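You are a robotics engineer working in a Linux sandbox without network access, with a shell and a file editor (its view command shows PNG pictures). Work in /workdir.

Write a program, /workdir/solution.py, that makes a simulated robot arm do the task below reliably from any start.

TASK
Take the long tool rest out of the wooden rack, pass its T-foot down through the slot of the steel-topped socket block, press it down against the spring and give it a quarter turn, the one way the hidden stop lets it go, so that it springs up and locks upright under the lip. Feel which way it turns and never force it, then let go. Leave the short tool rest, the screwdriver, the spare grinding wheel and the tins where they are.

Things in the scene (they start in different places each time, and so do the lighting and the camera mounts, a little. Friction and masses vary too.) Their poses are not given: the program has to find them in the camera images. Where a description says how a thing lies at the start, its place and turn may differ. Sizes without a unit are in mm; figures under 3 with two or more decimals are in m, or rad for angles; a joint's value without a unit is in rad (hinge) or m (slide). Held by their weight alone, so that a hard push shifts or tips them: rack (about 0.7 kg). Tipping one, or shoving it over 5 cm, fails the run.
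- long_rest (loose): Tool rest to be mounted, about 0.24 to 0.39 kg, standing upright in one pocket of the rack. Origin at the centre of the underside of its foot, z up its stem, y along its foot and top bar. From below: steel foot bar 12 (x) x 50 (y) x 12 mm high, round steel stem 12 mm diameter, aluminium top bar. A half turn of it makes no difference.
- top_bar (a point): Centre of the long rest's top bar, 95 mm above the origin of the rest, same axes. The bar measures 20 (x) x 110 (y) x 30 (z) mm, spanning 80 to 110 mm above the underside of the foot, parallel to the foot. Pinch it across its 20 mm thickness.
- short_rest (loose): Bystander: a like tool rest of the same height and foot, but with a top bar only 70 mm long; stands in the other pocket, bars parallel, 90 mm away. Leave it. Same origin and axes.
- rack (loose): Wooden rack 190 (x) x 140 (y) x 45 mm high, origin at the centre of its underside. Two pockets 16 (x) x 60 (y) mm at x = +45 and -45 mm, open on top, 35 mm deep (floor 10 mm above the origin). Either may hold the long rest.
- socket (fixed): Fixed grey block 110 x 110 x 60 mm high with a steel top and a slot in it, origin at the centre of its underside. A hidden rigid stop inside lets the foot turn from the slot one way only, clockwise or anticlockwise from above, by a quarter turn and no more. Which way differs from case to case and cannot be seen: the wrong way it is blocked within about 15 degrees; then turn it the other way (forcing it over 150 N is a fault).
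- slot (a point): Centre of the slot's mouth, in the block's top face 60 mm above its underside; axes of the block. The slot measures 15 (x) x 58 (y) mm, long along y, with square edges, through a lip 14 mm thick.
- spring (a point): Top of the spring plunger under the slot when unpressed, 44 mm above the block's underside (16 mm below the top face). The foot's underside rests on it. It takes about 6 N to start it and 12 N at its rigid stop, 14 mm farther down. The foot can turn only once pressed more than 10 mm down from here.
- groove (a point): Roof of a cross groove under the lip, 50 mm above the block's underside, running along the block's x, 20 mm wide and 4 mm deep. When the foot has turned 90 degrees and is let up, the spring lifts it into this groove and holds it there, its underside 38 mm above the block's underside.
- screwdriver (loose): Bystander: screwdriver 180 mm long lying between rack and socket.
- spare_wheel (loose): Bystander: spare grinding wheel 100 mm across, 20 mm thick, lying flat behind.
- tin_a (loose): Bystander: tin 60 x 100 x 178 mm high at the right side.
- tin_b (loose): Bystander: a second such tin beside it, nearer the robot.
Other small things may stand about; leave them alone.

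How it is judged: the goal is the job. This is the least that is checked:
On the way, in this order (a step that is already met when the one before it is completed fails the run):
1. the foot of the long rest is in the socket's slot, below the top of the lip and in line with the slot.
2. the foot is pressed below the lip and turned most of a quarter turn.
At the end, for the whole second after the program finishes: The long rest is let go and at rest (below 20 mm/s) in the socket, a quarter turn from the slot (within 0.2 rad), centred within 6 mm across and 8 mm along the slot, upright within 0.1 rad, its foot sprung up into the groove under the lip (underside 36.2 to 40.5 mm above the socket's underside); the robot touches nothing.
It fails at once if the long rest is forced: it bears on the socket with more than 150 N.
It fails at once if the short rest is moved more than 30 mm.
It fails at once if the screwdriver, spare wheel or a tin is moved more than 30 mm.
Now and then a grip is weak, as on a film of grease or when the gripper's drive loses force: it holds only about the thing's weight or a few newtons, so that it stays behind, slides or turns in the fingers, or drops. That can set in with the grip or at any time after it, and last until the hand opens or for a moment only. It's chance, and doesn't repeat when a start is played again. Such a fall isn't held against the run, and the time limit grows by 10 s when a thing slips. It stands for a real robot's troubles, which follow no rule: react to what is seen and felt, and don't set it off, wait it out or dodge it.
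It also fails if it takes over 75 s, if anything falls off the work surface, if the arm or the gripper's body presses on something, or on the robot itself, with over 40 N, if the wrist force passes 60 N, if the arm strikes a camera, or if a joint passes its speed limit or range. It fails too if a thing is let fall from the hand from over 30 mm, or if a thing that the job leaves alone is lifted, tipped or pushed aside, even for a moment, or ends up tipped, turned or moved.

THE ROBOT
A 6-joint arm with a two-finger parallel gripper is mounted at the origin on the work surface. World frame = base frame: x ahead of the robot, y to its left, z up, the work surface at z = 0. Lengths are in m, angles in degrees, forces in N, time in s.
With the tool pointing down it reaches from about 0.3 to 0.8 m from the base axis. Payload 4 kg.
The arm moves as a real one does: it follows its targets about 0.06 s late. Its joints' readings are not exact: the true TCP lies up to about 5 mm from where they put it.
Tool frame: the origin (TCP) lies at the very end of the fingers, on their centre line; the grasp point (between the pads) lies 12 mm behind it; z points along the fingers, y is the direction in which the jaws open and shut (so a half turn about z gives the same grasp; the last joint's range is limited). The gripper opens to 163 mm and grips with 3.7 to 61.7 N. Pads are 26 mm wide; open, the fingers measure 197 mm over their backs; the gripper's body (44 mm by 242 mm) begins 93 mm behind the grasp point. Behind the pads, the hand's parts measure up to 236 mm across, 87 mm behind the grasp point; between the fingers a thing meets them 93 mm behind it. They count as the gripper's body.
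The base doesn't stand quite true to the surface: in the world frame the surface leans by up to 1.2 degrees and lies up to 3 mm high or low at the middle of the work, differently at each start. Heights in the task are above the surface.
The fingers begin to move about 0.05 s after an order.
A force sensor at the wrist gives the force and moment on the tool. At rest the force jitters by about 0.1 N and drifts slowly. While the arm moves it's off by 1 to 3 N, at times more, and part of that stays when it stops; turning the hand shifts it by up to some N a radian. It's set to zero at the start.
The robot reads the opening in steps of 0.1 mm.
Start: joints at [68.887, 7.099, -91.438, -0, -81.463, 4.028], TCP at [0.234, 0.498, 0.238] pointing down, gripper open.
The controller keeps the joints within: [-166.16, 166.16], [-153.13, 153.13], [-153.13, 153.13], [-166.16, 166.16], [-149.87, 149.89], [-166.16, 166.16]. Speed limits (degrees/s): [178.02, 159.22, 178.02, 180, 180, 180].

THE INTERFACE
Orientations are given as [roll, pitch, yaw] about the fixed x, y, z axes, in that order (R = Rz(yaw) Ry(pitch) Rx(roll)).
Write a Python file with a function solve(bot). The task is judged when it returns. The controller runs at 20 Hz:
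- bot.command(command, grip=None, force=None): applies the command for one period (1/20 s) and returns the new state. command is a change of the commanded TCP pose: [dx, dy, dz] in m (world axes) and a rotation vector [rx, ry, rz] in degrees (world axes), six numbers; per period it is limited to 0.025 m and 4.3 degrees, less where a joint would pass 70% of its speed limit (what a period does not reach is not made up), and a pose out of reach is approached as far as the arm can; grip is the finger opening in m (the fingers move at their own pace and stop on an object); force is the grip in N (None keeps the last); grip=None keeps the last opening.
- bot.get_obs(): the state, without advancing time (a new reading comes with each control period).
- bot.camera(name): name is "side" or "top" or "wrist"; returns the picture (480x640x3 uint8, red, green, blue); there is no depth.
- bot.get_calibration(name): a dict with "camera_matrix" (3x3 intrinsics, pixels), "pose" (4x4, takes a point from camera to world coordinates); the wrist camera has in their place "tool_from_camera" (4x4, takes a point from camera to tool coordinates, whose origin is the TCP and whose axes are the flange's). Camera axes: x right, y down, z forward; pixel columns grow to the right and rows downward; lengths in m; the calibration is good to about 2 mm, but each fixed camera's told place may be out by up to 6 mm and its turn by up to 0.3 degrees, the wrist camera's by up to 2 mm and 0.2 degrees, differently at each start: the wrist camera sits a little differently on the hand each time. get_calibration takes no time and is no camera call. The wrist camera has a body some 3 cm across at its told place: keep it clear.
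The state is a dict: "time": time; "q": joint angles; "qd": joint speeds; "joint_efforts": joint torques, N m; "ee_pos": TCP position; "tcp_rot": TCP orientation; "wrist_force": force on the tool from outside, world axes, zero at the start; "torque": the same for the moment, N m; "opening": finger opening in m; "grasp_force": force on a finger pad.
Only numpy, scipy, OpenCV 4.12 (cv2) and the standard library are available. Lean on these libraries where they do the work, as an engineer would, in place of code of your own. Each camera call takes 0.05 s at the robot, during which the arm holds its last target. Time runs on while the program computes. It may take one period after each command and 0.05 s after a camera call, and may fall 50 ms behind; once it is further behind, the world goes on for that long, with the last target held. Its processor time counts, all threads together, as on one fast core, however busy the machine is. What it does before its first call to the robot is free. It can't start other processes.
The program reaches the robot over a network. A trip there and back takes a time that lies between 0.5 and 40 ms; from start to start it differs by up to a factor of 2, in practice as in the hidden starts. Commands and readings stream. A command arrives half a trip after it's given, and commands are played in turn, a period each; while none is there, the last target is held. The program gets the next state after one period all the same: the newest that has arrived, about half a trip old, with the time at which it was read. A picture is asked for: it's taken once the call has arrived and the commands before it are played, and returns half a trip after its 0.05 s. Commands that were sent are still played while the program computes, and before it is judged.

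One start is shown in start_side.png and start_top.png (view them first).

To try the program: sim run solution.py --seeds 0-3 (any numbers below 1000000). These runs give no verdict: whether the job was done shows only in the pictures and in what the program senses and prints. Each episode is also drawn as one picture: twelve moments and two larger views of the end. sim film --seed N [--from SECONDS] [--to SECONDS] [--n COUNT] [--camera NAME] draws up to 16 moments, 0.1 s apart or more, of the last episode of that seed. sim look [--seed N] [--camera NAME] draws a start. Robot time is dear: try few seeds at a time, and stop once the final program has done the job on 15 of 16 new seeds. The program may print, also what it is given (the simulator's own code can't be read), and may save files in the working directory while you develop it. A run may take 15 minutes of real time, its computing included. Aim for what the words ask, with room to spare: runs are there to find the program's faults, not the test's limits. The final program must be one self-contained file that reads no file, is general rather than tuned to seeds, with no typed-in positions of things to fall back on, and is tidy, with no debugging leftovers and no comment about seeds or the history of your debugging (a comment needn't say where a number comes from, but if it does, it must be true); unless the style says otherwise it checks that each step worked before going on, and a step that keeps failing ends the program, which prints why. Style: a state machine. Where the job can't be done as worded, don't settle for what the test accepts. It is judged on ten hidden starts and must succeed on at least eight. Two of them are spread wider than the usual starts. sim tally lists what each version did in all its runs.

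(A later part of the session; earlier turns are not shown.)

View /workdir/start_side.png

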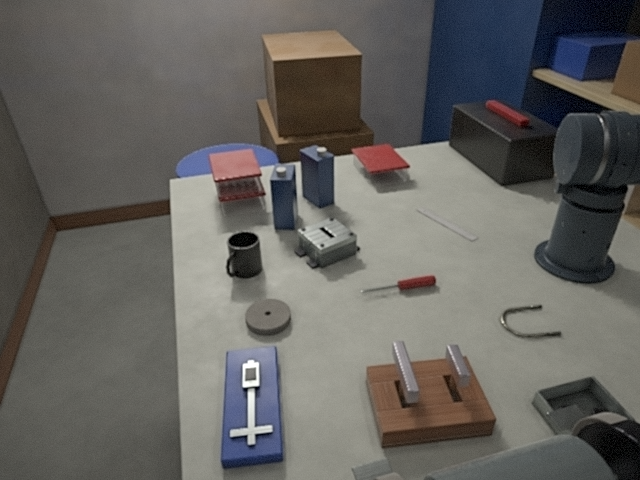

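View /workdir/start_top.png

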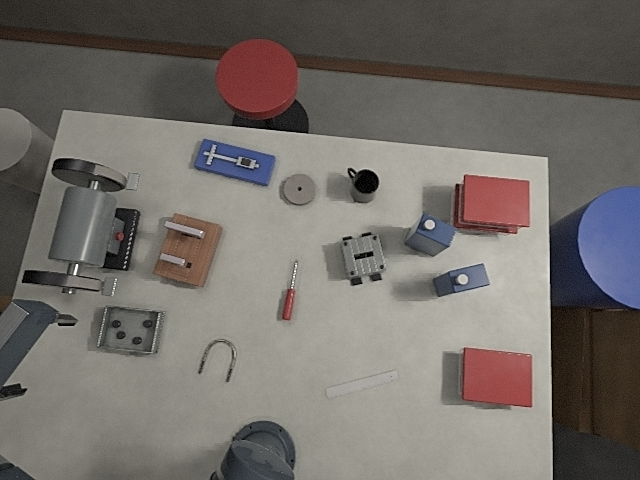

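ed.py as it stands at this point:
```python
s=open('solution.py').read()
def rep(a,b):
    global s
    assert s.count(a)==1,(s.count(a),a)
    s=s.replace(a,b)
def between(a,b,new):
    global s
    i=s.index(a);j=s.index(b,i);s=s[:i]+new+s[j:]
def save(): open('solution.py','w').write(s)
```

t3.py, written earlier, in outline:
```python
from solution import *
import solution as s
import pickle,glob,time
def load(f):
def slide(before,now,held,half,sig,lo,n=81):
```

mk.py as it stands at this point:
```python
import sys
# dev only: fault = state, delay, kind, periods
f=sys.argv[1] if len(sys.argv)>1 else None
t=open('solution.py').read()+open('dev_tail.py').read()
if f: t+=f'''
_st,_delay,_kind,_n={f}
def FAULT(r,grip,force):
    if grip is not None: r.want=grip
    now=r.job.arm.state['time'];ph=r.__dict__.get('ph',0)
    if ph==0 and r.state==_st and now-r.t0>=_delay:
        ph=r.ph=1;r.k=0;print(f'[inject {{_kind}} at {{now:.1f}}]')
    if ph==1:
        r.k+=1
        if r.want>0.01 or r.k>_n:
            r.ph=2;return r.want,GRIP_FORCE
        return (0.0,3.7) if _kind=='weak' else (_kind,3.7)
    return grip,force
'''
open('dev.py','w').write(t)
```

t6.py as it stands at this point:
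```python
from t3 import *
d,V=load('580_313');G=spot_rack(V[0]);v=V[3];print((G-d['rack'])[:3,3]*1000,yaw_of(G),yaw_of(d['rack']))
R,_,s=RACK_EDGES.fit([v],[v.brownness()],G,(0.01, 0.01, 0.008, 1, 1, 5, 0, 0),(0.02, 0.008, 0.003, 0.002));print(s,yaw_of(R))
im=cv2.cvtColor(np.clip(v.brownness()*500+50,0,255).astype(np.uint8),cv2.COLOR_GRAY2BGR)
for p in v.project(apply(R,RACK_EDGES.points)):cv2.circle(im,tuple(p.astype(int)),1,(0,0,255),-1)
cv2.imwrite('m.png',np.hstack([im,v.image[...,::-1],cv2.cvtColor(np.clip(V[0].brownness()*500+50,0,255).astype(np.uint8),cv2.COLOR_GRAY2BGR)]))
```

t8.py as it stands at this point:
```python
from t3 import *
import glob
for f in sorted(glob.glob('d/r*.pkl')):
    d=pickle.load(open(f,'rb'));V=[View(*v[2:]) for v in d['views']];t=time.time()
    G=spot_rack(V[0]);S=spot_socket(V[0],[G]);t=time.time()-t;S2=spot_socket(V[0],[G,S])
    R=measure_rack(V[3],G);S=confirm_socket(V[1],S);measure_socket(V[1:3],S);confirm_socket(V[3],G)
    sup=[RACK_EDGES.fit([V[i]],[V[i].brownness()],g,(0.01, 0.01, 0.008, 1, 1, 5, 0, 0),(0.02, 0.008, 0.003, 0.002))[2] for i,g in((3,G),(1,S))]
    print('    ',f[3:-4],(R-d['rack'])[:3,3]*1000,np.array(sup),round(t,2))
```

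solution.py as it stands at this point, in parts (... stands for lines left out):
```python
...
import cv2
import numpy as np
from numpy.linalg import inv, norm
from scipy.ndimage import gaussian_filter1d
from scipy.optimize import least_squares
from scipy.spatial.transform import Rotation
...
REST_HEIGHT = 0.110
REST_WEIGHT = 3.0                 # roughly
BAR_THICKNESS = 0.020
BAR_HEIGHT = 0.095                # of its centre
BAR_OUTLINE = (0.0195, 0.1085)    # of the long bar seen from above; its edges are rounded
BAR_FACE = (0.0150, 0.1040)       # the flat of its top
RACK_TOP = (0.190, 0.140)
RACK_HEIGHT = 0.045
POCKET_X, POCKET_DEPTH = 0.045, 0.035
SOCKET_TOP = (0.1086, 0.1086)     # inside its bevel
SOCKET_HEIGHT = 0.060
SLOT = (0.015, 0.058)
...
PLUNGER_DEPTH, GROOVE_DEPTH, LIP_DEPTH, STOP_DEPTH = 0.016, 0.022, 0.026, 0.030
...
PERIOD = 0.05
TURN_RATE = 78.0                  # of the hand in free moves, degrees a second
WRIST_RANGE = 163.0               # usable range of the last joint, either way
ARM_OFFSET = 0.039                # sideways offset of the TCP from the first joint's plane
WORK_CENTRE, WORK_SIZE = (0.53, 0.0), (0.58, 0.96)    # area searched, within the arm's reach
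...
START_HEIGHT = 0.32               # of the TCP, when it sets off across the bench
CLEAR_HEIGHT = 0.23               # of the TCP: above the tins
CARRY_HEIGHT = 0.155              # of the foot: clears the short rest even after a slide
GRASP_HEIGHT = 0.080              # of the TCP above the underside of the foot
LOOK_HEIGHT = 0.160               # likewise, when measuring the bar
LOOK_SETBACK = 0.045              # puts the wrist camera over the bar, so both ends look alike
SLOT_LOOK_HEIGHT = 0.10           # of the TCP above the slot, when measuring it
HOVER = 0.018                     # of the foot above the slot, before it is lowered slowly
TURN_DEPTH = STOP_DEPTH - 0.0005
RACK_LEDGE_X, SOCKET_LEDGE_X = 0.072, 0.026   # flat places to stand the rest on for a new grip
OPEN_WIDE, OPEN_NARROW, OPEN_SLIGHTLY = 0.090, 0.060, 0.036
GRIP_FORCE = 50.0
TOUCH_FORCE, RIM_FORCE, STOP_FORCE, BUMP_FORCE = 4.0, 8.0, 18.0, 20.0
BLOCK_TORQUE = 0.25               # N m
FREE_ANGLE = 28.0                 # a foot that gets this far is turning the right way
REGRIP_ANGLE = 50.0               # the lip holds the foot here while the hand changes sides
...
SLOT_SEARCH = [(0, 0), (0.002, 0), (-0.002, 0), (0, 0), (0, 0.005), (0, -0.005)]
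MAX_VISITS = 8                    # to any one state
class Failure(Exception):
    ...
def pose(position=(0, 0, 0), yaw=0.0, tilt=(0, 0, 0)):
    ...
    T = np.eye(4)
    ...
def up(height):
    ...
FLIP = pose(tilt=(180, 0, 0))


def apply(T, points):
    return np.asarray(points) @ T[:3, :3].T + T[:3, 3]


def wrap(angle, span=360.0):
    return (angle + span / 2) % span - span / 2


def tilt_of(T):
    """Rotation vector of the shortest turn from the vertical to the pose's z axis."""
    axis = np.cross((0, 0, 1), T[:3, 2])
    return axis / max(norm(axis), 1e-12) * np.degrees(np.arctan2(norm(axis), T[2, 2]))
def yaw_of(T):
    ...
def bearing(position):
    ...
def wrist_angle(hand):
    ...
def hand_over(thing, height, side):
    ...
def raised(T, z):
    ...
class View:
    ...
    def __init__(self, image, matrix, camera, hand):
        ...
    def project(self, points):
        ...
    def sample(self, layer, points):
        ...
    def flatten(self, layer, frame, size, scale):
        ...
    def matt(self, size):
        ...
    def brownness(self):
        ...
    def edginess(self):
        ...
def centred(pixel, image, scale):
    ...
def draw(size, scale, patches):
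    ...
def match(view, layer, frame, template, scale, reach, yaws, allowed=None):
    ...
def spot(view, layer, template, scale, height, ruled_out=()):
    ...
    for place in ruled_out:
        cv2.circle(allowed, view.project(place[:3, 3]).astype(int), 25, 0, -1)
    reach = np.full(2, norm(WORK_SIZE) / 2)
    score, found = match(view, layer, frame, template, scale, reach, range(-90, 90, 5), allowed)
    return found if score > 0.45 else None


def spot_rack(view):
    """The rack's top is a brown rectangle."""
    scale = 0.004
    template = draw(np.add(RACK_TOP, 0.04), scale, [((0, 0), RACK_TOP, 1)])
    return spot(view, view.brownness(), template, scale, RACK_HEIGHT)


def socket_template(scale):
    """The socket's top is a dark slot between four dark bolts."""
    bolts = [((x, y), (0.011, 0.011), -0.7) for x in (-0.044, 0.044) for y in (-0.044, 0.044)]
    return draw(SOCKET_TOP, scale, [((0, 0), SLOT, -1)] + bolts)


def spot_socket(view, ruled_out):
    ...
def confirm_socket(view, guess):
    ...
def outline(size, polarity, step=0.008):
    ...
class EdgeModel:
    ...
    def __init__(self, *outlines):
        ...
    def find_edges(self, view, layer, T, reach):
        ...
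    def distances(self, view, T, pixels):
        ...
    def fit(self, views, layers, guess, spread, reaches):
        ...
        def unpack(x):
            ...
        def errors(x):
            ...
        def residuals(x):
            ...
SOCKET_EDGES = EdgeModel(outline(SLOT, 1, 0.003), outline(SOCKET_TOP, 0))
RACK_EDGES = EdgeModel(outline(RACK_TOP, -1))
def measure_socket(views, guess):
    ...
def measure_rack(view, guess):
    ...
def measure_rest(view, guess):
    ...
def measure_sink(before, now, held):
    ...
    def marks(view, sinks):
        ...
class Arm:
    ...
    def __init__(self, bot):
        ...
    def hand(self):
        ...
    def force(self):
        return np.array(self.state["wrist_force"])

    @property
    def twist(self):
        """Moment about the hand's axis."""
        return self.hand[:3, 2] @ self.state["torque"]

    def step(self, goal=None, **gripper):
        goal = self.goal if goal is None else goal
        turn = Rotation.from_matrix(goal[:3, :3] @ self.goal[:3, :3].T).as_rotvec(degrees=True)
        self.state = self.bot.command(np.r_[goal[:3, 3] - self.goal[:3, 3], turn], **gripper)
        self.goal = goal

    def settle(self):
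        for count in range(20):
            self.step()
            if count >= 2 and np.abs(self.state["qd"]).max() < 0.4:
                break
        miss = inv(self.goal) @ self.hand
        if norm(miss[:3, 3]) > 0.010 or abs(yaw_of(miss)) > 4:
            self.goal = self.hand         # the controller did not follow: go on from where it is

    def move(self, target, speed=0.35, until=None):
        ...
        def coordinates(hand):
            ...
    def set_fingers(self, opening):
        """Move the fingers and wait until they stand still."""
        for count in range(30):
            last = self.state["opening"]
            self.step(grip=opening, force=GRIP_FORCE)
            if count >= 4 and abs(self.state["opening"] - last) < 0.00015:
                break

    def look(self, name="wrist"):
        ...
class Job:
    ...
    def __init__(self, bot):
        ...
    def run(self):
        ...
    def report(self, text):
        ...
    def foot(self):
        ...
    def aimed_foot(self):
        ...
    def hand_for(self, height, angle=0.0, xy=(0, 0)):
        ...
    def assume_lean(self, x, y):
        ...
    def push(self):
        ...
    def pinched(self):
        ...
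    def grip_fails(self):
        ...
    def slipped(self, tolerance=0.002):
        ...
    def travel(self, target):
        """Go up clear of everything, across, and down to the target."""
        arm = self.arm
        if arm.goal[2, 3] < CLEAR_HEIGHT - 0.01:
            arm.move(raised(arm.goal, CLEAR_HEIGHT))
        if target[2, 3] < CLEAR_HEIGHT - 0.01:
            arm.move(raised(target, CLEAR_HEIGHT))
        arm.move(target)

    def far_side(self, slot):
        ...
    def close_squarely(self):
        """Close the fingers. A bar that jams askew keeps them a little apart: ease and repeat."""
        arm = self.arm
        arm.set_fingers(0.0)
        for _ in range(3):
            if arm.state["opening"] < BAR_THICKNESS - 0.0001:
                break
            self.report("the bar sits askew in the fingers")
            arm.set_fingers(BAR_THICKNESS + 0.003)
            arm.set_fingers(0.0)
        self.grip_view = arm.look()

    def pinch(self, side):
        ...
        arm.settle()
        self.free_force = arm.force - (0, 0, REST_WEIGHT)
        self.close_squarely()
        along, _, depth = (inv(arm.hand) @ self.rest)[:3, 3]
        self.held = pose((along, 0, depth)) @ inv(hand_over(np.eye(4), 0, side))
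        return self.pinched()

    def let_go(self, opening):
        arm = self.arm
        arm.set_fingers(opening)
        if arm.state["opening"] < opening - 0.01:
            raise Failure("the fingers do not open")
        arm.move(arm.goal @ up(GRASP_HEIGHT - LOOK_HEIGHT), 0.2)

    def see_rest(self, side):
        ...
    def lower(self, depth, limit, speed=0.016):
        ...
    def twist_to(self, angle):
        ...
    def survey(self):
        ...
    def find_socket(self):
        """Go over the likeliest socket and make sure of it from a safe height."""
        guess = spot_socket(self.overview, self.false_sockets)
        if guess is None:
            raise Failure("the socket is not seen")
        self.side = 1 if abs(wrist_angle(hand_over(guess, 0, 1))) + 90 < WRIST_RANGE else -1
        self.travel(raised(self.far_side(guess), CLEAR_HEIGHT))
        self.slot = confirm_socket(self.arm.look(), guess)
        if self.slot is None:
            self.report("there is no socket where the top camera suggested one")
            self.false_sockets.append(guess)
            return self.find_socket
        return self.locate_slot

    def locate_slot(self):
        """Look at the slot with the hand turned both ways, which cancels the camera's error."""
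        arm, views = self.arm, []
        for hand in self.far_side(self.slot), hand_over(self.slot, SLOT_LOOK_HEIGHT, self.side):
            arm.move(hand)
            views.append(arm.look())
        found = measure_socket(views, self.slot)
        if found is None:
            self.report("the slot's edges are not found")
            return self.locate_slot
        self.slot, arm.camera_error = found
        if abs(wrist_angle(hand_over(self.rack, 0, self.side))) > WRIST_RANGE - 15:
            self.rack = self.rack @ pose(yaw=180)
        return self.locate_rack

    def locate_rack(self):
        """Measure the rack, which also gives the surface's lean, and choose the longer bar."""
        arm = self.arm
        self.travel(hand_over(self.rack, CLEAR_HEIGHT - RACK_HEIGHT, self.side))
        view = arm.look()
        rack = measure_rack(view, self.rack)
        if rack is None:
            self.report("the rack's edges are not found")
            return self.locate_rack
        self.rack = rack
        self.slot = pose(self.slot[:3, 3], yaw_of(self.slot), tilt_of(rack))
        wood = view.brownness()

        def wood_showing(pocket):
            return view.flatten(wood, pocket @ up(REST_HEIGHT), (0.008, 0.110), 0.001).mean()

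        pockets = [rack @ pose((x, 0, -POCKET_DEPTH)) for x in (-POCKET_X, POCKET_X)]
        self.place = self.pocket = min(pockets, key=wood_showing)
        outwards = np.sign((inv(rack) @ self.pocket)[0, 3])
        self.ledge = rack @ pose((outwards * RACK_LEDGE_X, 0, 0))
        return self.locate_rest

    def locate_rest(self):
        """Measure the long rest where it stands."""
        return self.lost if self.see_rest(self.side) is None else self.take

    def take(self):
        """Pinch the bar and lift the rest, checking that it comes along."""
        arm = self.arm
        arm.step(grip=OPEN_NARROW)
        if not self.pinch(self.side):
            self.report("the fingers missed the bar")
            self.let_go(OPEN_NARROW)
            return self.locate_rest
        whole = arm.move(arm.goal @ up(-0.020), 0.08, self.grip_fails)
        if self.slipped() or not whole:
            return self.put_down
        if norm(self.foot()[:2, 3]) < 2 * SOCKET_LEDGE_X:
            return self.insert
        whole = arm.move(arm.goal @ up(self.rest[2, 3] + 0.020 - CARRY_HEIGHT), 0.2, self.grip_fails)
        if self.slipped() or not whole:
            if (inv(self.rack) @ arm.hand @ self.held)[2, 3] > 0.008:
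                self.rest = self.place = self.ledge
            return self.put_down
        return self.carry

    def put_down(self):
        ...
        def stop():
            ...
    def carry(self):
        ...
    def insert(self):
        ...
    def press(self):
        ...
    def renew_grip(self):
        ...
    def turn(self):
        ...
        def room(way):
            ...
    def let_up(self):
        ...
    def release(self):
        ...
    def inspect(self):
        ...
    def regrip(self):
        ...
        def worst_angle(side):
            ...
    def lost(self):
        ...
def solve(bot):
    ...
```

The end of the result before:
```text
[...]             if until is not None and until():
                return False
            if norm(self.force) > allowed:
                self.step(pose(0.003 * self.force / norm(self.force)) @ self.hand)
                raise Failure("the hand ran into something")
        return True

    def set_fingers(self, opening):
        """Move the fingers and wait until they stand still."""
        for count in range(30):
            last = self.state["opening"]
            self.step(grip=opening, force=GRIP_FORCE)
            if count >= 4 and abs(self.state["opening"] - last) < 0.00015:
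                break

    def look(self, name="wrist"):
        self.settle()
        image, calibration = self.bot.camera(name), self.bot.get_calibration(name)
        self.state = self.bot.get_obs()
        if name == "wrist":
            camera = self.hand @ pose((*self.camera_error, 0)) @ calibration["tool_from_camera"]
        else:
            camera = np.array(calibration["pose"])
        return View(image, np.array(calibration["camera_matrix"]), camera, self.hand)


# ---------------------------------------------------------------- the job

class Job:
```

```bash
cd /workdir; python3 - <<'E'
from ed import *
rep('''        for count in range(30):
            last = self.state["opening"]
            self.step(grip=opening, force=GRIP_FORCE)
            if count >= 4 and abs(self.state["opening"] - last) < 0.00015:
                break
''','''        readings = []
        for _ in range(30):
            self.step(grip=opening, force=GRIP_FORCE)
            readings.append(self.state["opening"])
            if len(readings) >= 5 and np.ptp(readings[-3:]) < 0.0003:
                break
''')
rep('''def wrap(angle, span=360.0):
    return (angle + span / 2) % span - span / 2
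''','''def wrap(angle):
    return (angle + 180) % 360 - 180
''')
rep('''        whole = arm.move(arm.goal @ up(self.rest[2, 3] + 0.020 - CARRY_HEIGHT), 0.2, self.grip_fails)
''','''        rise = CARRY_HEIGHT - self.rest[2, 3] - 0.020
        whole = arm.move(arm.goal @ up(-rise), 0.2, self.grip_fails)
''')
rep('''    def step(self, goal=None, **gripper):
''','''    def step(self, goal=None, **gripper):
        """One control period with a new commanded pose, or with the last."""
''')
rep('''    def settle(self):
''','''    def settle(self):
        """Wait until the arm stands still."""
''')
rep('''    def let_go(self, opening):
''','''    def let_go(self, opening):
        """Open the fingers and rise clear of the bar."""
''')
save()
E
cat > t9.py <<'E'
import solution as s
from t3 import *
import glob
m=s.match;sc=[]
def mm(*a,**k):r=m(*a,**k);sc.append(r[0]);return r
s.match=mm
neg=[];pos=[]
for f in sorted(glob.glob('d/r*.pkl')):
    d=pickle.load(open(f,'rb'));st=[v[0] for v in d['views']];V=[View(*v[2:]) for v in d['views']]
    i=st.index('locate_slot')+1
    for z in(0,-.016):s.measure_rest(V[i],d['slot']@up(z));neg.append(sc[-1])
    if 'inspect' in st:
        v=V[st.index('inspect')];a=yaw_of(inv(d['slot'])@v.hand@FLIP)+90;s.measure_rest(v,d['slot']@pose((0,0,-.023),a));pos.append(sc[-1])
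print(np.sort(neg)[-8:]*100,np.sort(pos)*100)
E
python3 t9.py; awk 'length>100' solution.py
```

```text
[28.5 28.6 28.6 28.7 28.9 31.8 31.9 33.4] [47.7 48.7 49.5 50.7 51.2 51.7 52.1 52.5 53.9 54.6 55.1 55.8 55.9 56.2 56.7 61.6 63.6 63.7]
```

```bash
cd /workdir; sim run solution.py --seeds 100-107
```

```text
seed 100: ran (17.56 s, 0.9 s of it while the program computed)
  peaks (forces smoothed over 0.04 s; joint_speed as a share of its limit): {'wrist_N': 1.1, 'joint_speed': 0.42}
  printed:
     11.6 s: the rack's edges are not found
     12.3 s: the rack's edges are not found
     12.9 s: the rack's edges are not found
     13.6 s: the rack's edges are not found
     14.2 s: the rack's edges are not found
     14.9 s: the rack's edges are not found
     15.5 s: the rack's edges are not found
     16.2 s: the rack's edges are not found
     16.2 s: giving up: step 'locate_rack' keeps failing
seed 101: ran (45.34 s, 1.06 s of it while the program computed)
  peaks (forces smoothed over 0.04 s; joint_speed as a share of its limit): {'wrist_N': 23.76, 'joint_speed': 0.43}
  printed:
     25.4 s: the foot is blocked at 11 deg
     27.6 s: the foot turns clockwise
     43.9 s: the rest is locked in the socket, turned -90 deg and 1.5 mm off centre
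seed 102: ran (46.45 s, 1.08 s of it while the program computed)
  peaks (forces smoothed over 0.04 s; joint_speed as a share of its limit): {'wrist_N': 18.22, 'joint_speed': 0.42}
  printed:
     17.7 s: the bar slid 4 mm down
     17.7 s: putting the rest down for a new grip
     38.9 s: the foot turns clockwise
     45.0 s: the rest is locked in the socket, turned -90 deg and 0.4 mm off centre
seed 103: ran (34.78 s, 0.87 s of it while the program computed)
  peaks (forces smoothed over 0.04 s; joint_speed as a share of its limit): {'wrist_N': 19.41, 'joint_speed': 0.42}
  printed:
     27.4 s: the foot turns anticlockwise
     33.3 s: the rest is locked in the socket, turned 90 deg and 1.7 mm off centre
seed 104: ran (36.75 s, 0.8 s of it while the program computed)
  peaks (forces smoothed over 0.04 s; joint_speed as a share of its limit): {'wrist_N': 16.83, 'joint_speed': 0.42}
  printed:
     27.1 s: the foot is blocked at -11 deg
     29.2 s: the foot turns anticlockwise
     35.3 s: the rest is locked in the socket, turned 91 deg and 0.5 mm off centre
seed 105: ran (44.34 s, 1.02 s of it while the program computed)
  peaks (forces smoothed over 0.04 s; joint_speed as a share of its limit): {'wrist_N': 16.74, 'joint_speed': 0.42}
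  printed:
     16.9 s: the bar slid 3 mm down
     16.9 s: putting the rest down for a new grip
     36.8 s: the foot turns clockwise
     42.9 s: the rest is locked in the socket, turned -89 deg and 3.2 mm off centre
seed 106: ran (36.16 s, 0.78 s of it while the program computed)
  peaks (forces smoothed over 0.04 s; joint_speed as a share of its limit): {'wrist_N': 18.37, 'joint_speed': 0.42}
  printed:
     26.4 s: the foot is blocked at 12 deg
     28.6 s: the foot turns clockwise
     34.7 s: the rest is locked in the socket, turned -89 deg and 1.5 mm off centre
seed 107: ran (34.47 s, 0.72 s of it while the program computed)
  peaks (forces smoothed over 0.04 s; joint_speed as a share of its limit): {'wrist_N': 18.76, 'joint_speed': 0.42}
  printed:
     27.1 s: the foot turns anticlockwise
     33.0 s: the rest is locked in the socket, turned 91 deg and 0.8 mm off centre
seed 100 drawn, picture: /workdir/pics/film_57_100.png
seed 101 drawn, picture: /workdir/pics/film_57_101.png
seed 102 drawn, picture: /workdir/pics/film_57_102.png
seed 103 drawn, picture: /workdir/pics/film_57_103.png
seed 104 drawn, picture: /workdir/pics/film_57_104.png
seed 105 drawn, picture: /workdir/pics/film_57_105.png
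seed 106 drawn, picture: /workdir/pics/film_57_106.png
seed 107 drawn, picture: /workdir/pics/film_57_107.png
8 run
```

```bash
cd /workdir; python3 mk.py; echo "MAX_VISITS=1" >> dev.py; sim run dev.py --seeds 100 | grep survey; f=$(ls -t d/r*.pkl | head -1); f=${f#d/r}; f=${f%.pkl}; cat > t6.py <<E
from t3 import *
d,V=load('$f');G=d['rack'];v=V[4]
R,_,s=RACK_EDGES.fit([v],[v.brownness()],G,(0.01, 0.01, 0.008, 1, 1, 5, 0, 0),(0.02, 0.008, 0.003, 0.002));print(s,yaw_of(R),yaw_of(G),(R-G)[:3,3]*1000)
px,real=RACK_EDGES.find_edges(v,v.brownness(),R,.002);print(real*1,RACK_EDGES.distances(v,R,px))
im=cv2.cvtColor(np.clip(v.brownness()*200+50,0,255).astype(np.uint8),cv2.COLOR_GRAY2BGR)
for p in v.project(apply(R,RACK_EDGES.points)):cv2.circle(im,tuple(p.astype(int)),1,(0,0,255),-1)
cv2.imwrite('m.png',np.hstack([im,v.image[...,::-1],V[0].image[...,::-1]]))
E
python3 t6.py; echo $f
```

View /workdir/m.png

```text
    465_170 survey@0.0 find_socket@1.3 locate_slot@4.5 locate_rack@8.5
0.0 -68.77966961083742 -65.0 [  0.5  -6.3 -29. ]
[0 0 0 0 0 0 0 0 0 0 0 0 0 0 0 0 0 1 1 1 1 1 1 1 1 1 1 1 1 1 1 1 1 1 0 0 0 0 0 0 1 1 1 1 1 1 1 1 1 1 1 1 1 1 1 1 1 1 1 1 1 1 1 1 1 1 1 1 1 1 1 1 1 1 1 0 0 0 0 0] [ 0.4  0.7 -0.9 -1.1  1.6 -0.2  0.9  1.4 -1.8  1.8  0.9  1.9  1.2  1.9 -1.7  1.9  0.7  0.7  0.5  0.2  0.   0.   0.   0.   0.   0.  -0.2  0.   0.  -0.2 -0.5 -0.2 -0.7 -0.2  0.2 -1.2 -2.   0.5 -2.  -1.2 -1.5 -1.5 -1.5
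 -1.5 -1.5 -1.5 -1.2 -0.5 -0.2  0.7  0.5  0.5  0.2  0.5 -0.2  0.7  1.   0.2  0.4  0.2  0.2  0.4  0.2  0.4  0.2 -0.6 -0.6 -0.2 -0.4 -0.4  0.4  0.8  0.   0.2  0.2 -0.4  1.5  1.7 -1.7  0.8]
465_170
```

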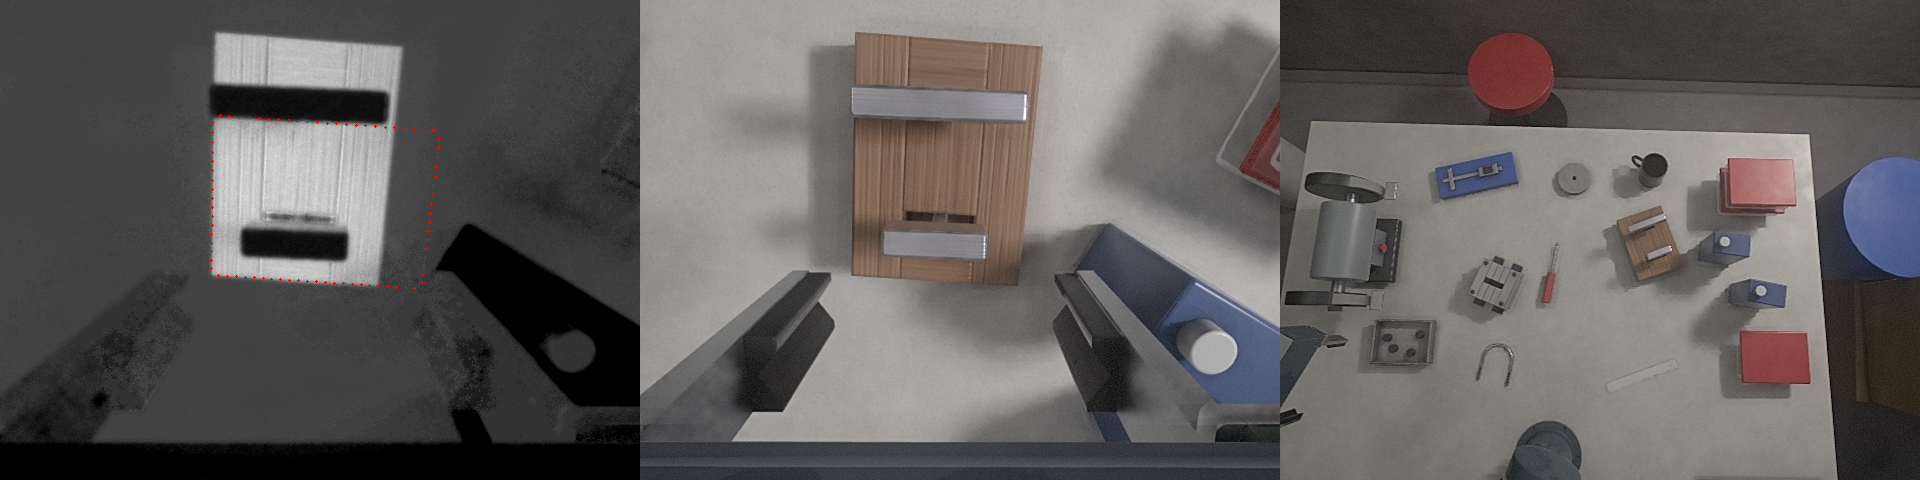

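```bash
cd /workdir; python3 - <<'E'
from ed import *
between("def spot_rack","def socket_template",'''def rack_patch(view):
    """Brownness with the bars painted over, so that the rack is one even patch."""
    brown = view.brownness()
    size = int(2.2 * BAR_THICKNESS * view.matrix[0, 0] / (view.camera[2, 3] - REST_HEIGHT)) | 1
    return cv2.morphologyEx(np.maximum(brown, np.median(brown)), cv2.MORPH_CLOSE,
                            cv2.getStructuringElement(cv2.MORPH_ELLIPSE, (size, size)))


def rack_template(scale):
    return draw(np.add(RACK_TOP, 0.05), scale, [((0, 0), RACK_TOP, 1)])


def spot_rack(view):
    scale = 0.004
    return spot(view, rack_patch(view), rack_template(scale), scale, RACK_HEIGHT)


def respot_rack(view, guess):
    """Rough pose of the rack's top from a wrist view, at any turn near a poor guess."""
    scale = 0.004
    return match(view, rack_patch(view), guess, rack_template(scale), scale, (0.08, 0.08),
                 range(-90, 90, 4))[1]


''')
rep('''            self.report("the rack's edges are not found")
''','''            self.report("the rack's edges are not found")
            self.rack = respot_rack(view, self.rack)
''')
rep('''        if abs(wrist_angle(hand_over(self.rack, 0, self.side))) > WRIST_RANGE - 15:
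            self.rack = self.rack @ pose(yaw=180)
        return self.locate_rack
''','''        return self.locate_rack
''')
rep('''        arm = self.arm
        self.travel(hand_over(self.rack, CLEAR''','''        arm = self.arm
        if abs(wrist_angle(hand_over(self.rack, 0, self.side))) > WRIST_RANGE - 15:
            self.rack = self.rack @ pose(yaw=180)
        self.travel(hand_over(self.rack, CLEAR''')
save()
E
cat > t8.py <<'E'
from t3 import *
import glob
for f in sorted(glob.glob('d/r*.pkl'))+glob.glob('d/snap*'):
    d=pickle.load(open(f,'rb'))
    v=View(*d['views'][0][2:]) if 'views' in d else View(d['top'][0],d['top'][1]['camera_matrix'],d['top'][1]['pose'],None)
    G=spot_rack(v);L=rack_patch(v);T=rack_template(.004)
    sc=[match(v,L,G,T,.004,(.06,.06),y)[0] for y in([0],range(60,121,5))]
    sc.append(match(v,L,spot(v,L,T,.004,.045,[G]) if spot(v,L,T,.004,.045,[G]) is not None else G@pose((.3,0,0)),T,.004,(.004,.004),[0])[0])
    out=[f[2:-4],np.array(sc)*100,yaw_of(G)]
    if 'views' in d:
        w=View(*d['views'][[x[0] for x in d['views']].index('locate_rack' if any(x[0]=='locate_rack' for x in d['views']) else 'locate_rest')][2:]);t=time.time();G2=respot_rack(w,d['rack']@pose((.03,.02,0),70));t=time.time()-t
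        out+=[(G-d['rack'])[:2,3]*1000,round((yaw_of(G)-yaw_of(d['rack'])+90)%180-90,1),(G2-d['rack'])[:2,3]*1000,round((yaw_of(G2)-yaw_of(d['rack'])+90)%180-90,1),measure_rack(w,G2) is not None,round(t,2)]
    print(*out)
E
python3 t8.py
```

```text
r400_-166 [95.  65.4 54.1] 9.999999999999998 [4.5 0.1] -1.4 [-2.  -0.4] 0.0 True 0.24
r432_-161 [95.6 65.7 64.2] -5.0 [ 4.5 -5.6] 0.7 [ 2.  -0.2] 0.0 True 0.25
r435_132 [97.9 63.3 58.3] 0.0 [-1.5 -3.3] -1.0 [-2. -0.] 0.0 True 0.33
r437_-242 [97.1 65.5 50. ] 5.0 [ 9.7 -4. ] -0.2 [2.  0.2] 0.0 True 0.25
r454_-242 [97.8 62.3 53.5] 29.999999999999996 [ 1. -7.] 1.4 [-1.8 -1. ] 0.0 True 0.24
r461_-325 [96.9 62.7 47.5] 20.0 [-4.9 -8.5] 0.6 [1.9 0.7] 0.0 True 0.24
r465_-332 [97.  65.4 56.2] 0.0 [-1.  -2.8] 0.6 [ 2. -0.] 0.0 True 0.24
r465_170 [97.5 64.6 57.2] 20.0 [24.4 11.6] 85.0 [26.2 22.8] 88.0 True 0.24
r476_109 [97.  60.6 56. ] 0.0 [-2.5 -3.3] 0.3 [-2.  0.] 0.0 True 0.25
r486_-55 [97.3 65.7 62.6] 20.0 [ 2.1 -7.9] -1.3 [1.9 0.7] 0.0 True 0.25
r503_69 [97.1 62.6 64.2] -15.000000000000002 [-6.2  1.8] 1.3 [-1.9  0.6] 0.0 True 0.25
r504_-209 [95.8 65.3 61.7] 20.0 [-2.9  1.1] -2.2 [1.9 0.8] 0.0 True 0.25
r511_-176 [95.9 66.4 71.3] -35.0 [ 7.3 -1.6] -3.0 [-1.7  1.1] 0.0 True 0.36
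r533_242 [97.9 62.7 56.9] -25.0 [ 1. -7.] -2.3 [ 1.8 -0.8] 0.0 True 0.24
r553_-162 [96.5 61.9 66. ] 15.000000000000002 [-2.  -6.7] 0.6 [1.9 0.5] 0.0 True 0.24
r556_-153 [97.2 64.4 59.5] -35.0 [ 0.7 -7.7] 1.3 [ 1.6 -1.2] 0.0 True 0.24
r563_195 [97.7 63.2 56. ] -25.0 [-7.8 -1.5] 1.4 [-1.8  0.9] 0.0 True 0.24
r565_-205 [96.2 66.4 46.1] -20.0 [ 0.1 -7.5] 0.9 [ 1.9 -0.7] 0.0 True 0.24
r580_313 [98.  63.4 64.1] -5.0 [-2.7 -1.7] 0.4 [-2.   0.2] 0.0 True 0.3
r594_-221 [95.7 65.1 55.9] 9.999999999999998 [ 2.6 -5.6] -1.3 [2.  0.4] 0.0 True 0.3
r615_115 [97.5 63.8 57.5] 0.0 [-1.3 -3.2] 1.4 [-2.  0.] 0.0 True 0.43
r640_192 [97.9 63.1 67.4] 20.0 [-3.2 -3.1] -1.2 [-1.9 -0.7] 0.0 True 0.31
r649_199 [96.2 64.4 45.8] 15.000000000000002 [-0.5 -2.5] 2.2 [2.  0.4] 0.0 True 0.3
r653_230 [96.5 63.4 58.4] -29.999999999999996 [10.6  2.1] -2.7 [-1.8  0.9] 0.0 True 0.35
snap11 [97.6 63.3 55.9] -25.0
snap6 [97.9 63.2 57.2] 0.0
snap2 [97.2 61.7 50.9] 0.0
snap7 [97.3 65.8 61.3] 20.0
snap1 [96.8 65.4 51.9] 0.0
snap3 [97.2 64.5 61.2] -35.0
snap10 [97.9 63.1 65.5] 20.0
snap4 [98.1 62.9 59.9] -5.0
snap0 [97.4 63.9 54. ] 0.0
snap8 [97.9 63.1 58.6] -25.0
snap5 [95.5 65.5 62. ] -5.0
snap9 [97.3 65.6 50.1] 5.0
```

```bash
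cd /workdir; python3 - <<'E'
from t3 import *
d,V=load('465_170')
r=least_squares(lambda p:np.r_[V[4].project(p)-(567,345),V[0].project(p)-(445,241)],[.55,-.4,.18]);print(r.x*1000,r.fun)
E
sim run solution.py --seeds 100,200-206 | grep -v drawn
```

```text
[ 578.  -467.4  146.1] [ 0.7 -0.2 -2.3  2.5]
seed 100: ran (36.71 s, 0.62 s of it while the program computed)
  peaks (forces smoothed over 0.04 s; joint_speed as a share of its limit): {'wrist_N': 20.85, 'joint_speed': 0.42}
  printed:
     27.0 s: the foot is blocked at -11 deg
     29.2 s: the foot turns anticlockwise
     35.3 s: the rest is locked in the socket, turned 91 deg and 0.5 mm off centre
seed 200: ran (36.88 s, 0.81 s of it while the program computed)
  peaks (forces smoothed over 0.04 s; joint_speed as a share of its limit): {'wrist_N': 16.33, 'joint_speed': 0.42}
  printed:
     27.1 s: the foot is blocked at -12 deg
     29.3 s: the foot turns anticlockwise
     35.4 s: the rest is locked in the socket, turned 90 deg and 2.5 mm off centre
seed 201: ran (37.82 s, 1.03 s of it while the program computed)
  peaks (forces smoothed over 0.04 s; joint_speed as a share of its limit): {'wrist_N': 18.19, 'joint_speed': 0.42}
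  printed:
     28.1 s: the foot is blocked at -12 deg
     30.3 s: the foot turns anticlockwise
     36.4 s: the rest is locked in the socket, turned 90 deg and 0.7 mm off centre
seed 202: ran (35.53 s, 0.71 s of it while the program computed)
  peaks (forces smoothed over 0.04 s; joint_speed as a share of its limit): {'wrist_N': 23.6, 'joint_speed': 0.42}
  printed:
     27.9 s: the foot turns clockwise
     34.1 s: the rest is locked in the socket, turned -90 deg and 1.3 mm off centre
seed 203: ran (36.28 s, 0.75 s of it while the program computed)
  peaks (forces smoothed over 0.04 s; joint_speed as a share of its limit): {'wrist_N': 20.72, 'joint_speed': 0.42}
  printed:
     26.5 s: the foot is blocked at -11 deg
     28.7 s: the foot turns anticlockwise
     34.8 s: the rest is locked in the socket, turned 90 deg and 1.8 mm off centre
seed 204: ran (42.29 s, 0.76 s of it while the program computed)
  peaks (forces smoothed over 0.04 s; joint_speed as a share of its limit): {'wrist_N': 22.47, 'joint_speed': 0.42}
  printed:
     26.2 s: the bar slid 5 mm up
     26.2 s: the foot did not go down to the spring's stop
     26.2 s: renewing the grip
     32.6 s: the foot is blocked at -12 deg
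     34.8 s: the foot turns anticlockwise
     40.8 s: the rest is locked in the socket, turned 91 deg and 1.1 mm off centre
seed 205: ran (37.2 s, 0.86 s of it while the program computed)
  peaks (forces smoothed over 0.04 s; joint_speed as a share of its limit): {'wrist_N': 17.9, 'joint_speed': 0.42}
  printed:
     27.4 s: the foot is blocked at -11 deg
     29.6 s: the foot turns anticlockwise
     35.7 s: the rest is locked in the socket, turned 91 deg and 1.2 mm off centre
seed 206: ran (36.89 s, 0.88 s of it while the program computed)
  peaks (forces smoothed over 0.04 s; joint_speed as a share of its limit): {'wrist_N': 16.72, 'joint_speed': 0.42}
  printed:
     27.1 s: the foot is blocked at -10 deg
     29.3 s: the foot turns anticlockwise
     35.4 s: the rest is locked in the socket, turned 91 deg and 1.8 mm off centre
8 run
```

```bash
cd /workdir; sim run solution.py --seeds 207-215 | grep -v drawn; python3 - <<'E'
import cv2,glob,os,numpy as np
ims=[]
for s in range(200,216):
    f=max(glob.glob(f'pics/film_*_{s}.png'),key=os.path.getmtime);m=cv2.imread(f)[675:]
    ims.append(np.hstack([cv2.resize(m[:,:600][:400,100:500],(200,200)),cv2.resize(m[90:400,600:1200],(387,200))]))
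cv2.imwrite('m.png',np.vstack([np.hstack(ims[i:i+3]+[ims[0]*0]*(3-len(ims[i:i+3]))) for i in range(0,16,3)]))
E
```

View /workdir/m.png

```text
seed 207: ran (34.77 s, 0.83 s of it while the program computed)
  peaks (forces smoothed over 0.04 s; joint_speed as a share of its limit): {'wrist_N': 20.83, 'joint_speed': 0.42}
  printed:
     27.3 s: the foot turns clockwise
     33.3 s: the rest is locked in the socket, turned -89 deg and 2.4 mm off centre
seed 208: ran (53.38 s, 1.31 s of it while the program computed)
  peaks (forces smoothed over 0.04 s; joint_speed as a share of its limit): {'wrist_N': 17.46, 'joint_speed': 0.43}
  printed:
     25.7 s: the foot is blocked at 8 deg
     27.8 s: the foot turns clockwise
     39.0 s: the bar slid 12 mm up
     39.0 s: the foot did not go down to the spring's stop
     51.9 s: the rest is locked in the socket, turned -90 deg and 0.5 mm off centre
seed 209: ran (47.43 s, 1.02 s of it while the program computed)
  peaks (forces smoothed over 0.04 s; joint_speed as a share of its limit): {'wrist_N': 19.55, 'joint_speed': 0.43}
  printed:
     27.7 s: the foot is blocked at 11 deg
     29.8 s: the foot turns clockwise
     46.0 s: the rest is locked in the socket, turned -89 deg and 1.3 mm off centre
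seed 210: ran (35.74 s, 0.81 s of it while the program computed)
  peaks (forces smoothed over 0.04 s; joint_speed as a share of its limit): {'wrist_N': 22.26, 'joint_speed': 0.42}
  printed:
     26.1 s: the foot is blocked at 10 deg
     28.3 s: the foot turns clockwise
     34.3 s: the rest is locked in the socket, turned -89 deg and 0.6 mm off centre
seed 211: ran (34.9 s, 0.85 s of it while the program computed)
  peaks (forces smoothed over 0.04 s; joint_speed as a share of its limit): {'wrist_N': 19.1, 'joint_speed': 0.42}
  printed:
     27.4 s: the foot turns clockwise
     33.5 s: the rest is locked in the socket, turned -90 deg and 0.3 mm off centre
seed 212: ran (35.86 s, 0.86 s of it while the program computed)
  peaks (forces smoothed over 0.04 s; joint_speed as a share of its limit): {'wrist_N': 19.32, 'joint_speed': 0.42}
  printed:
     28.3 s: the foot turns anticlockwise
     34.4 s: the rest is locked in the socket, turned 90 deg and 2.0 mm off centre
seed 213: ran (35.58 s, 0.98 s of it while the program computed)
  peaks (forces smoothed over 0.04 s; joint_speed as a share of its limit): {'wrist_N': 19.2, 'joint_speed': 0.42}
  printed:
     28.0 s: the foot turns anticlockwise
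     34.1 s: the rest is locked in the socket, turned 90 deg and 1.8 mm off centre
seed 214: ran (33.24 s, 0.61 s of it while the program computed)
  peaks (forces smoothed over 0.04 s; joint_speed as a share of its limit): {'wrist_N': 18.46, 'joint_speed': 0.42}
  printed:
     25.8 s: the foot turns anticlockwise
     31.8 s: the rest is locked in the socket, turned 89 deg and 2.1 mm off centre
seed 215: ran (34.76 s, 0.57 s of it while the program computed)
  peaks (forces smoothed over 0.04 s; joint_speed as a share of its limit): {'wrist_N': 17.64, 'joint_speed': 0.42}
  printed:
     27.3 s: the foot turns anticlockwise
     33.3 s: the rest is locked in the socket, turned 90 deg and 1.1 mm off centre
9 run
```

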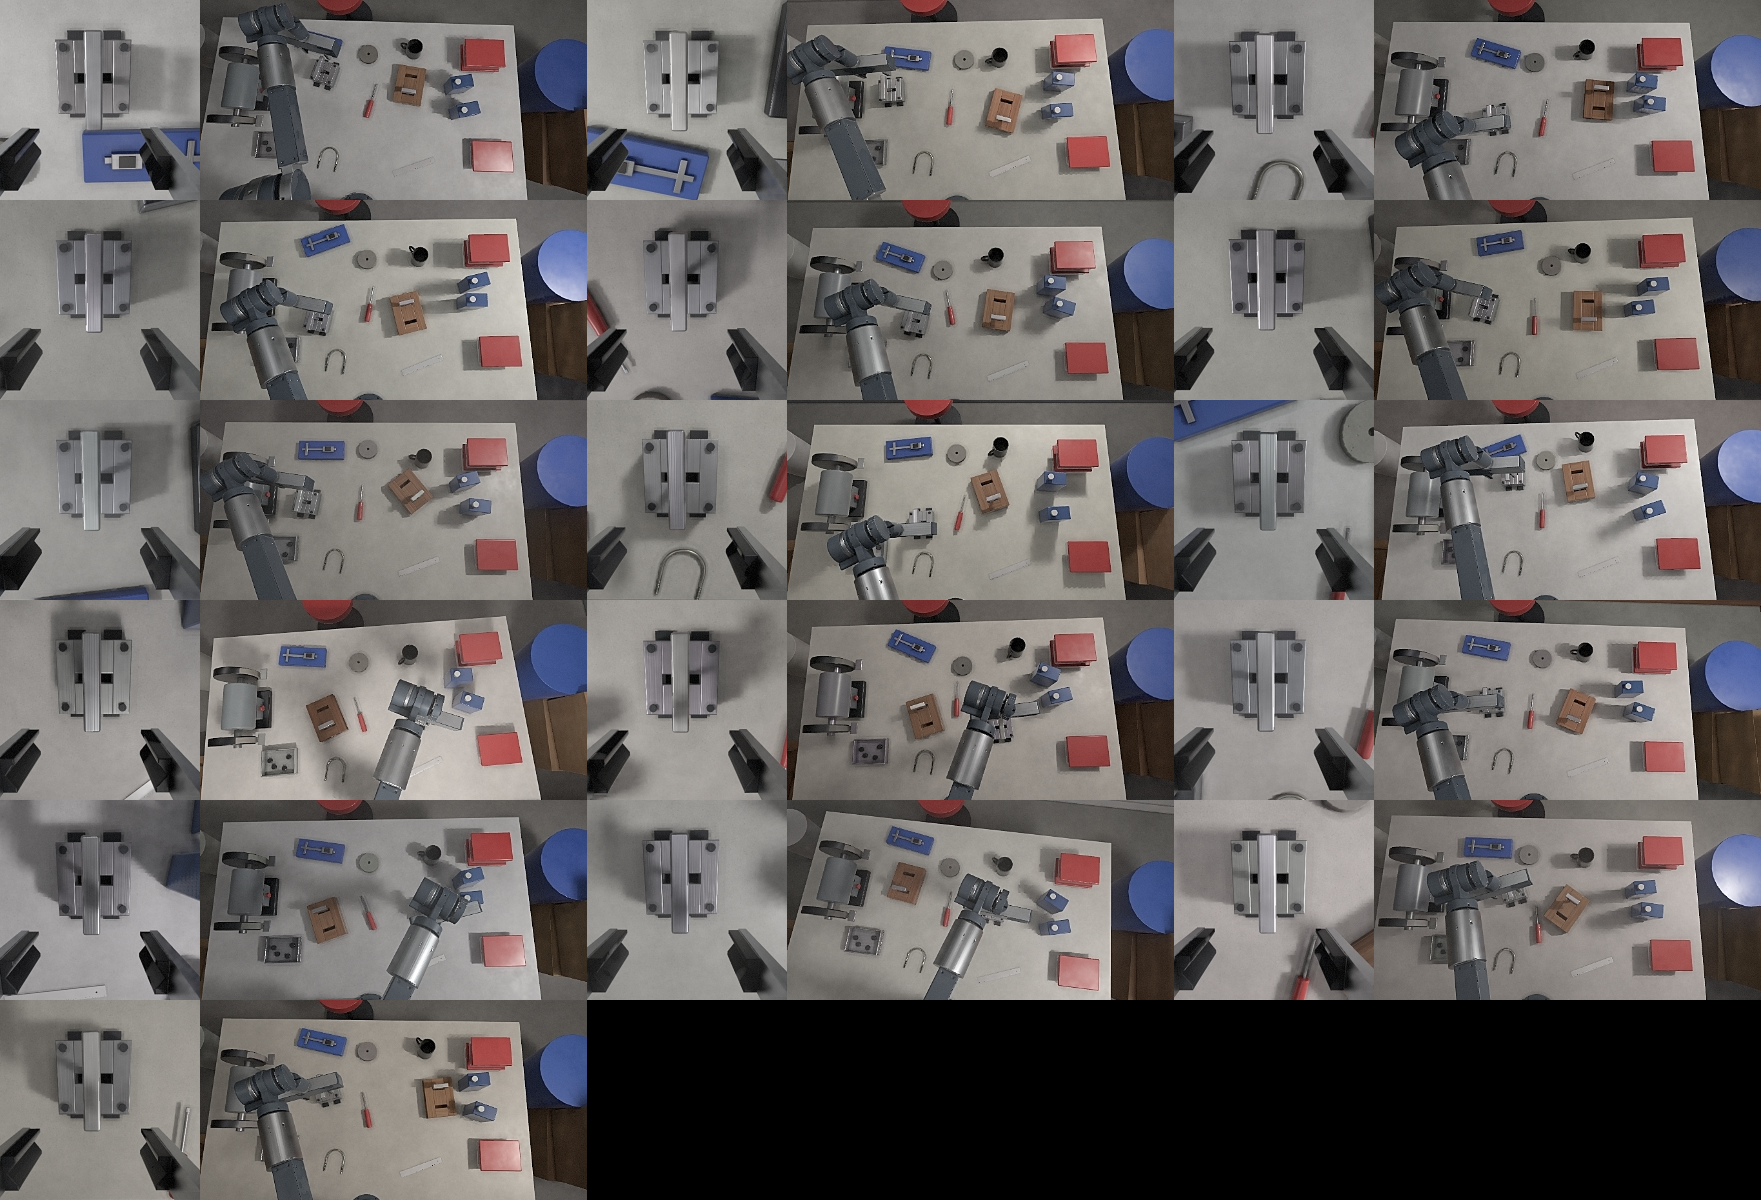

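```bash
cd /workdir; sim tally | tail -8; grep -nE "print\(|open\(|seed|pickle" solution.py; wc -l solution.py; mkdir -p scratch; mv p?.py t?.py v*.py base.py fit.py ed.py mk.py jl.py lg.py show.py dev.py dev_tail.py m.png l17.png d scratch/; ls
```

```text
version 16, dev.py: 1 runs, on seeds 20; peak wrist force 26 N, highest fall 0 mm, largest shift of a thing to be left alone 3 mm
version 17, dev.py: 1 runs, on seeds 21; peak wrist force 17 N, highest fall 0 mm, largest shift of a thing to be left alone 0 mm
version 18, dev.py: 2 runs, on seeds 17,22; peak wrist force 26 N, highest fall 0 mm, largest shift of a thing to be left alone 1 mm
version 19, dev.py: 1 runs, on seeds 19; peak wrist force 27 N, highest fall 55 mm, largest shift of a thing to be left alone 1 mm
version 20, dev.py: 1 runs, on seeds 20; peak wrist force 47 N, highest fall 1 mm, largest shift of a thing to be left alone 0 mm
version 21, solution.py: 8 runs, on seeds 100-107; peak wrist force 24 N, highest fall 0 mm, largest shift of a thing to be left alone 2 mm
version 22, dev.py: 1 runs, on seeds 100; peak wrist force 1 N, highest fall 0 mm, largest shift of a thing to be left alone 0 mm
version 23, solution.py as it stands: 17 runs, on seeds 100,200-215; peak wrist force 24 N, highest fall 0 mm, largest shift of a thing to be left alone 2 mm
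497:        print(f"{self.arm.state['time']:5.1f} s: {text}")
904 solution.py
pics
scratch
solution.py
start_side.png
start_top.png
```

```bash
cd /workdir; sim tally
```

```text
versions 1-11: 37 runs
version 12, dev.py: 1 runs, on seeds 17; peak wrist force 0 N, highest fall 0 mm, largest shift of a thing to be left alone 0 mm
version 13, dev.py: 2 runs, on seeds 18-19; peak wrist force 17 N, highest fall 51 mm, largest shift of a thing to be left alone 1 mm
version 14, dev.py: 2 runs, on seeds 7,17; peak wrist force 60 N, highest fall 0 mm, largest shift of a thing to be left alone 1 mm
version 15, dev.py: 1 runs, on seeds 19; peak wrist force 52 N, highest fall 35 mm, largest shift of a thing to be left alone 1 mm
version 16, dev.py: 1 runs, on seeds 20; peak wrist force 26 N, highest fall 0 mm, largest shift of a thing to be left alone 3 mm
version 17, dev.py: 1 runs, on seeds 21; peak wrist force 17 N, highest fall 0 mm, largest shift of a thing to be left alone 0 mm
version 18, dev.py: 2 runs, on seeds 17,22; peak wrist force 26 N, highest fall 0 mm, largest shift of a thing to be left alone 1 mm
version 19, dev.py: 1 runs, on seeds 19; peak wrist force 27 N, highest fall 55 mm, largest shift of a thing to be left alone 1 mm
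version 20, dev.py: 1 runs, on seeds 20; peak wrist force 47 N, highest fall 1 mm, largest shift of a thing to be left alone 0 mm
version 21, solution.py: 8 runs, on seeds 100-107; peak wrist force 24 N, highest fall 0 mm, largest shift of a thing to be left alone 2 mm
version 22, dev.py: 1 runs, on seeds 100; peak wrist force 1 N, highest fall 0 mm, largest shift of a thing to be left alone 0 mm
version 23, solution.py as it stands: 17 runs, on seeds 100,200-215; peak wrist force 24 N, highest fall 0 mm, largest shift of a thing to be left alone 2 mm
```

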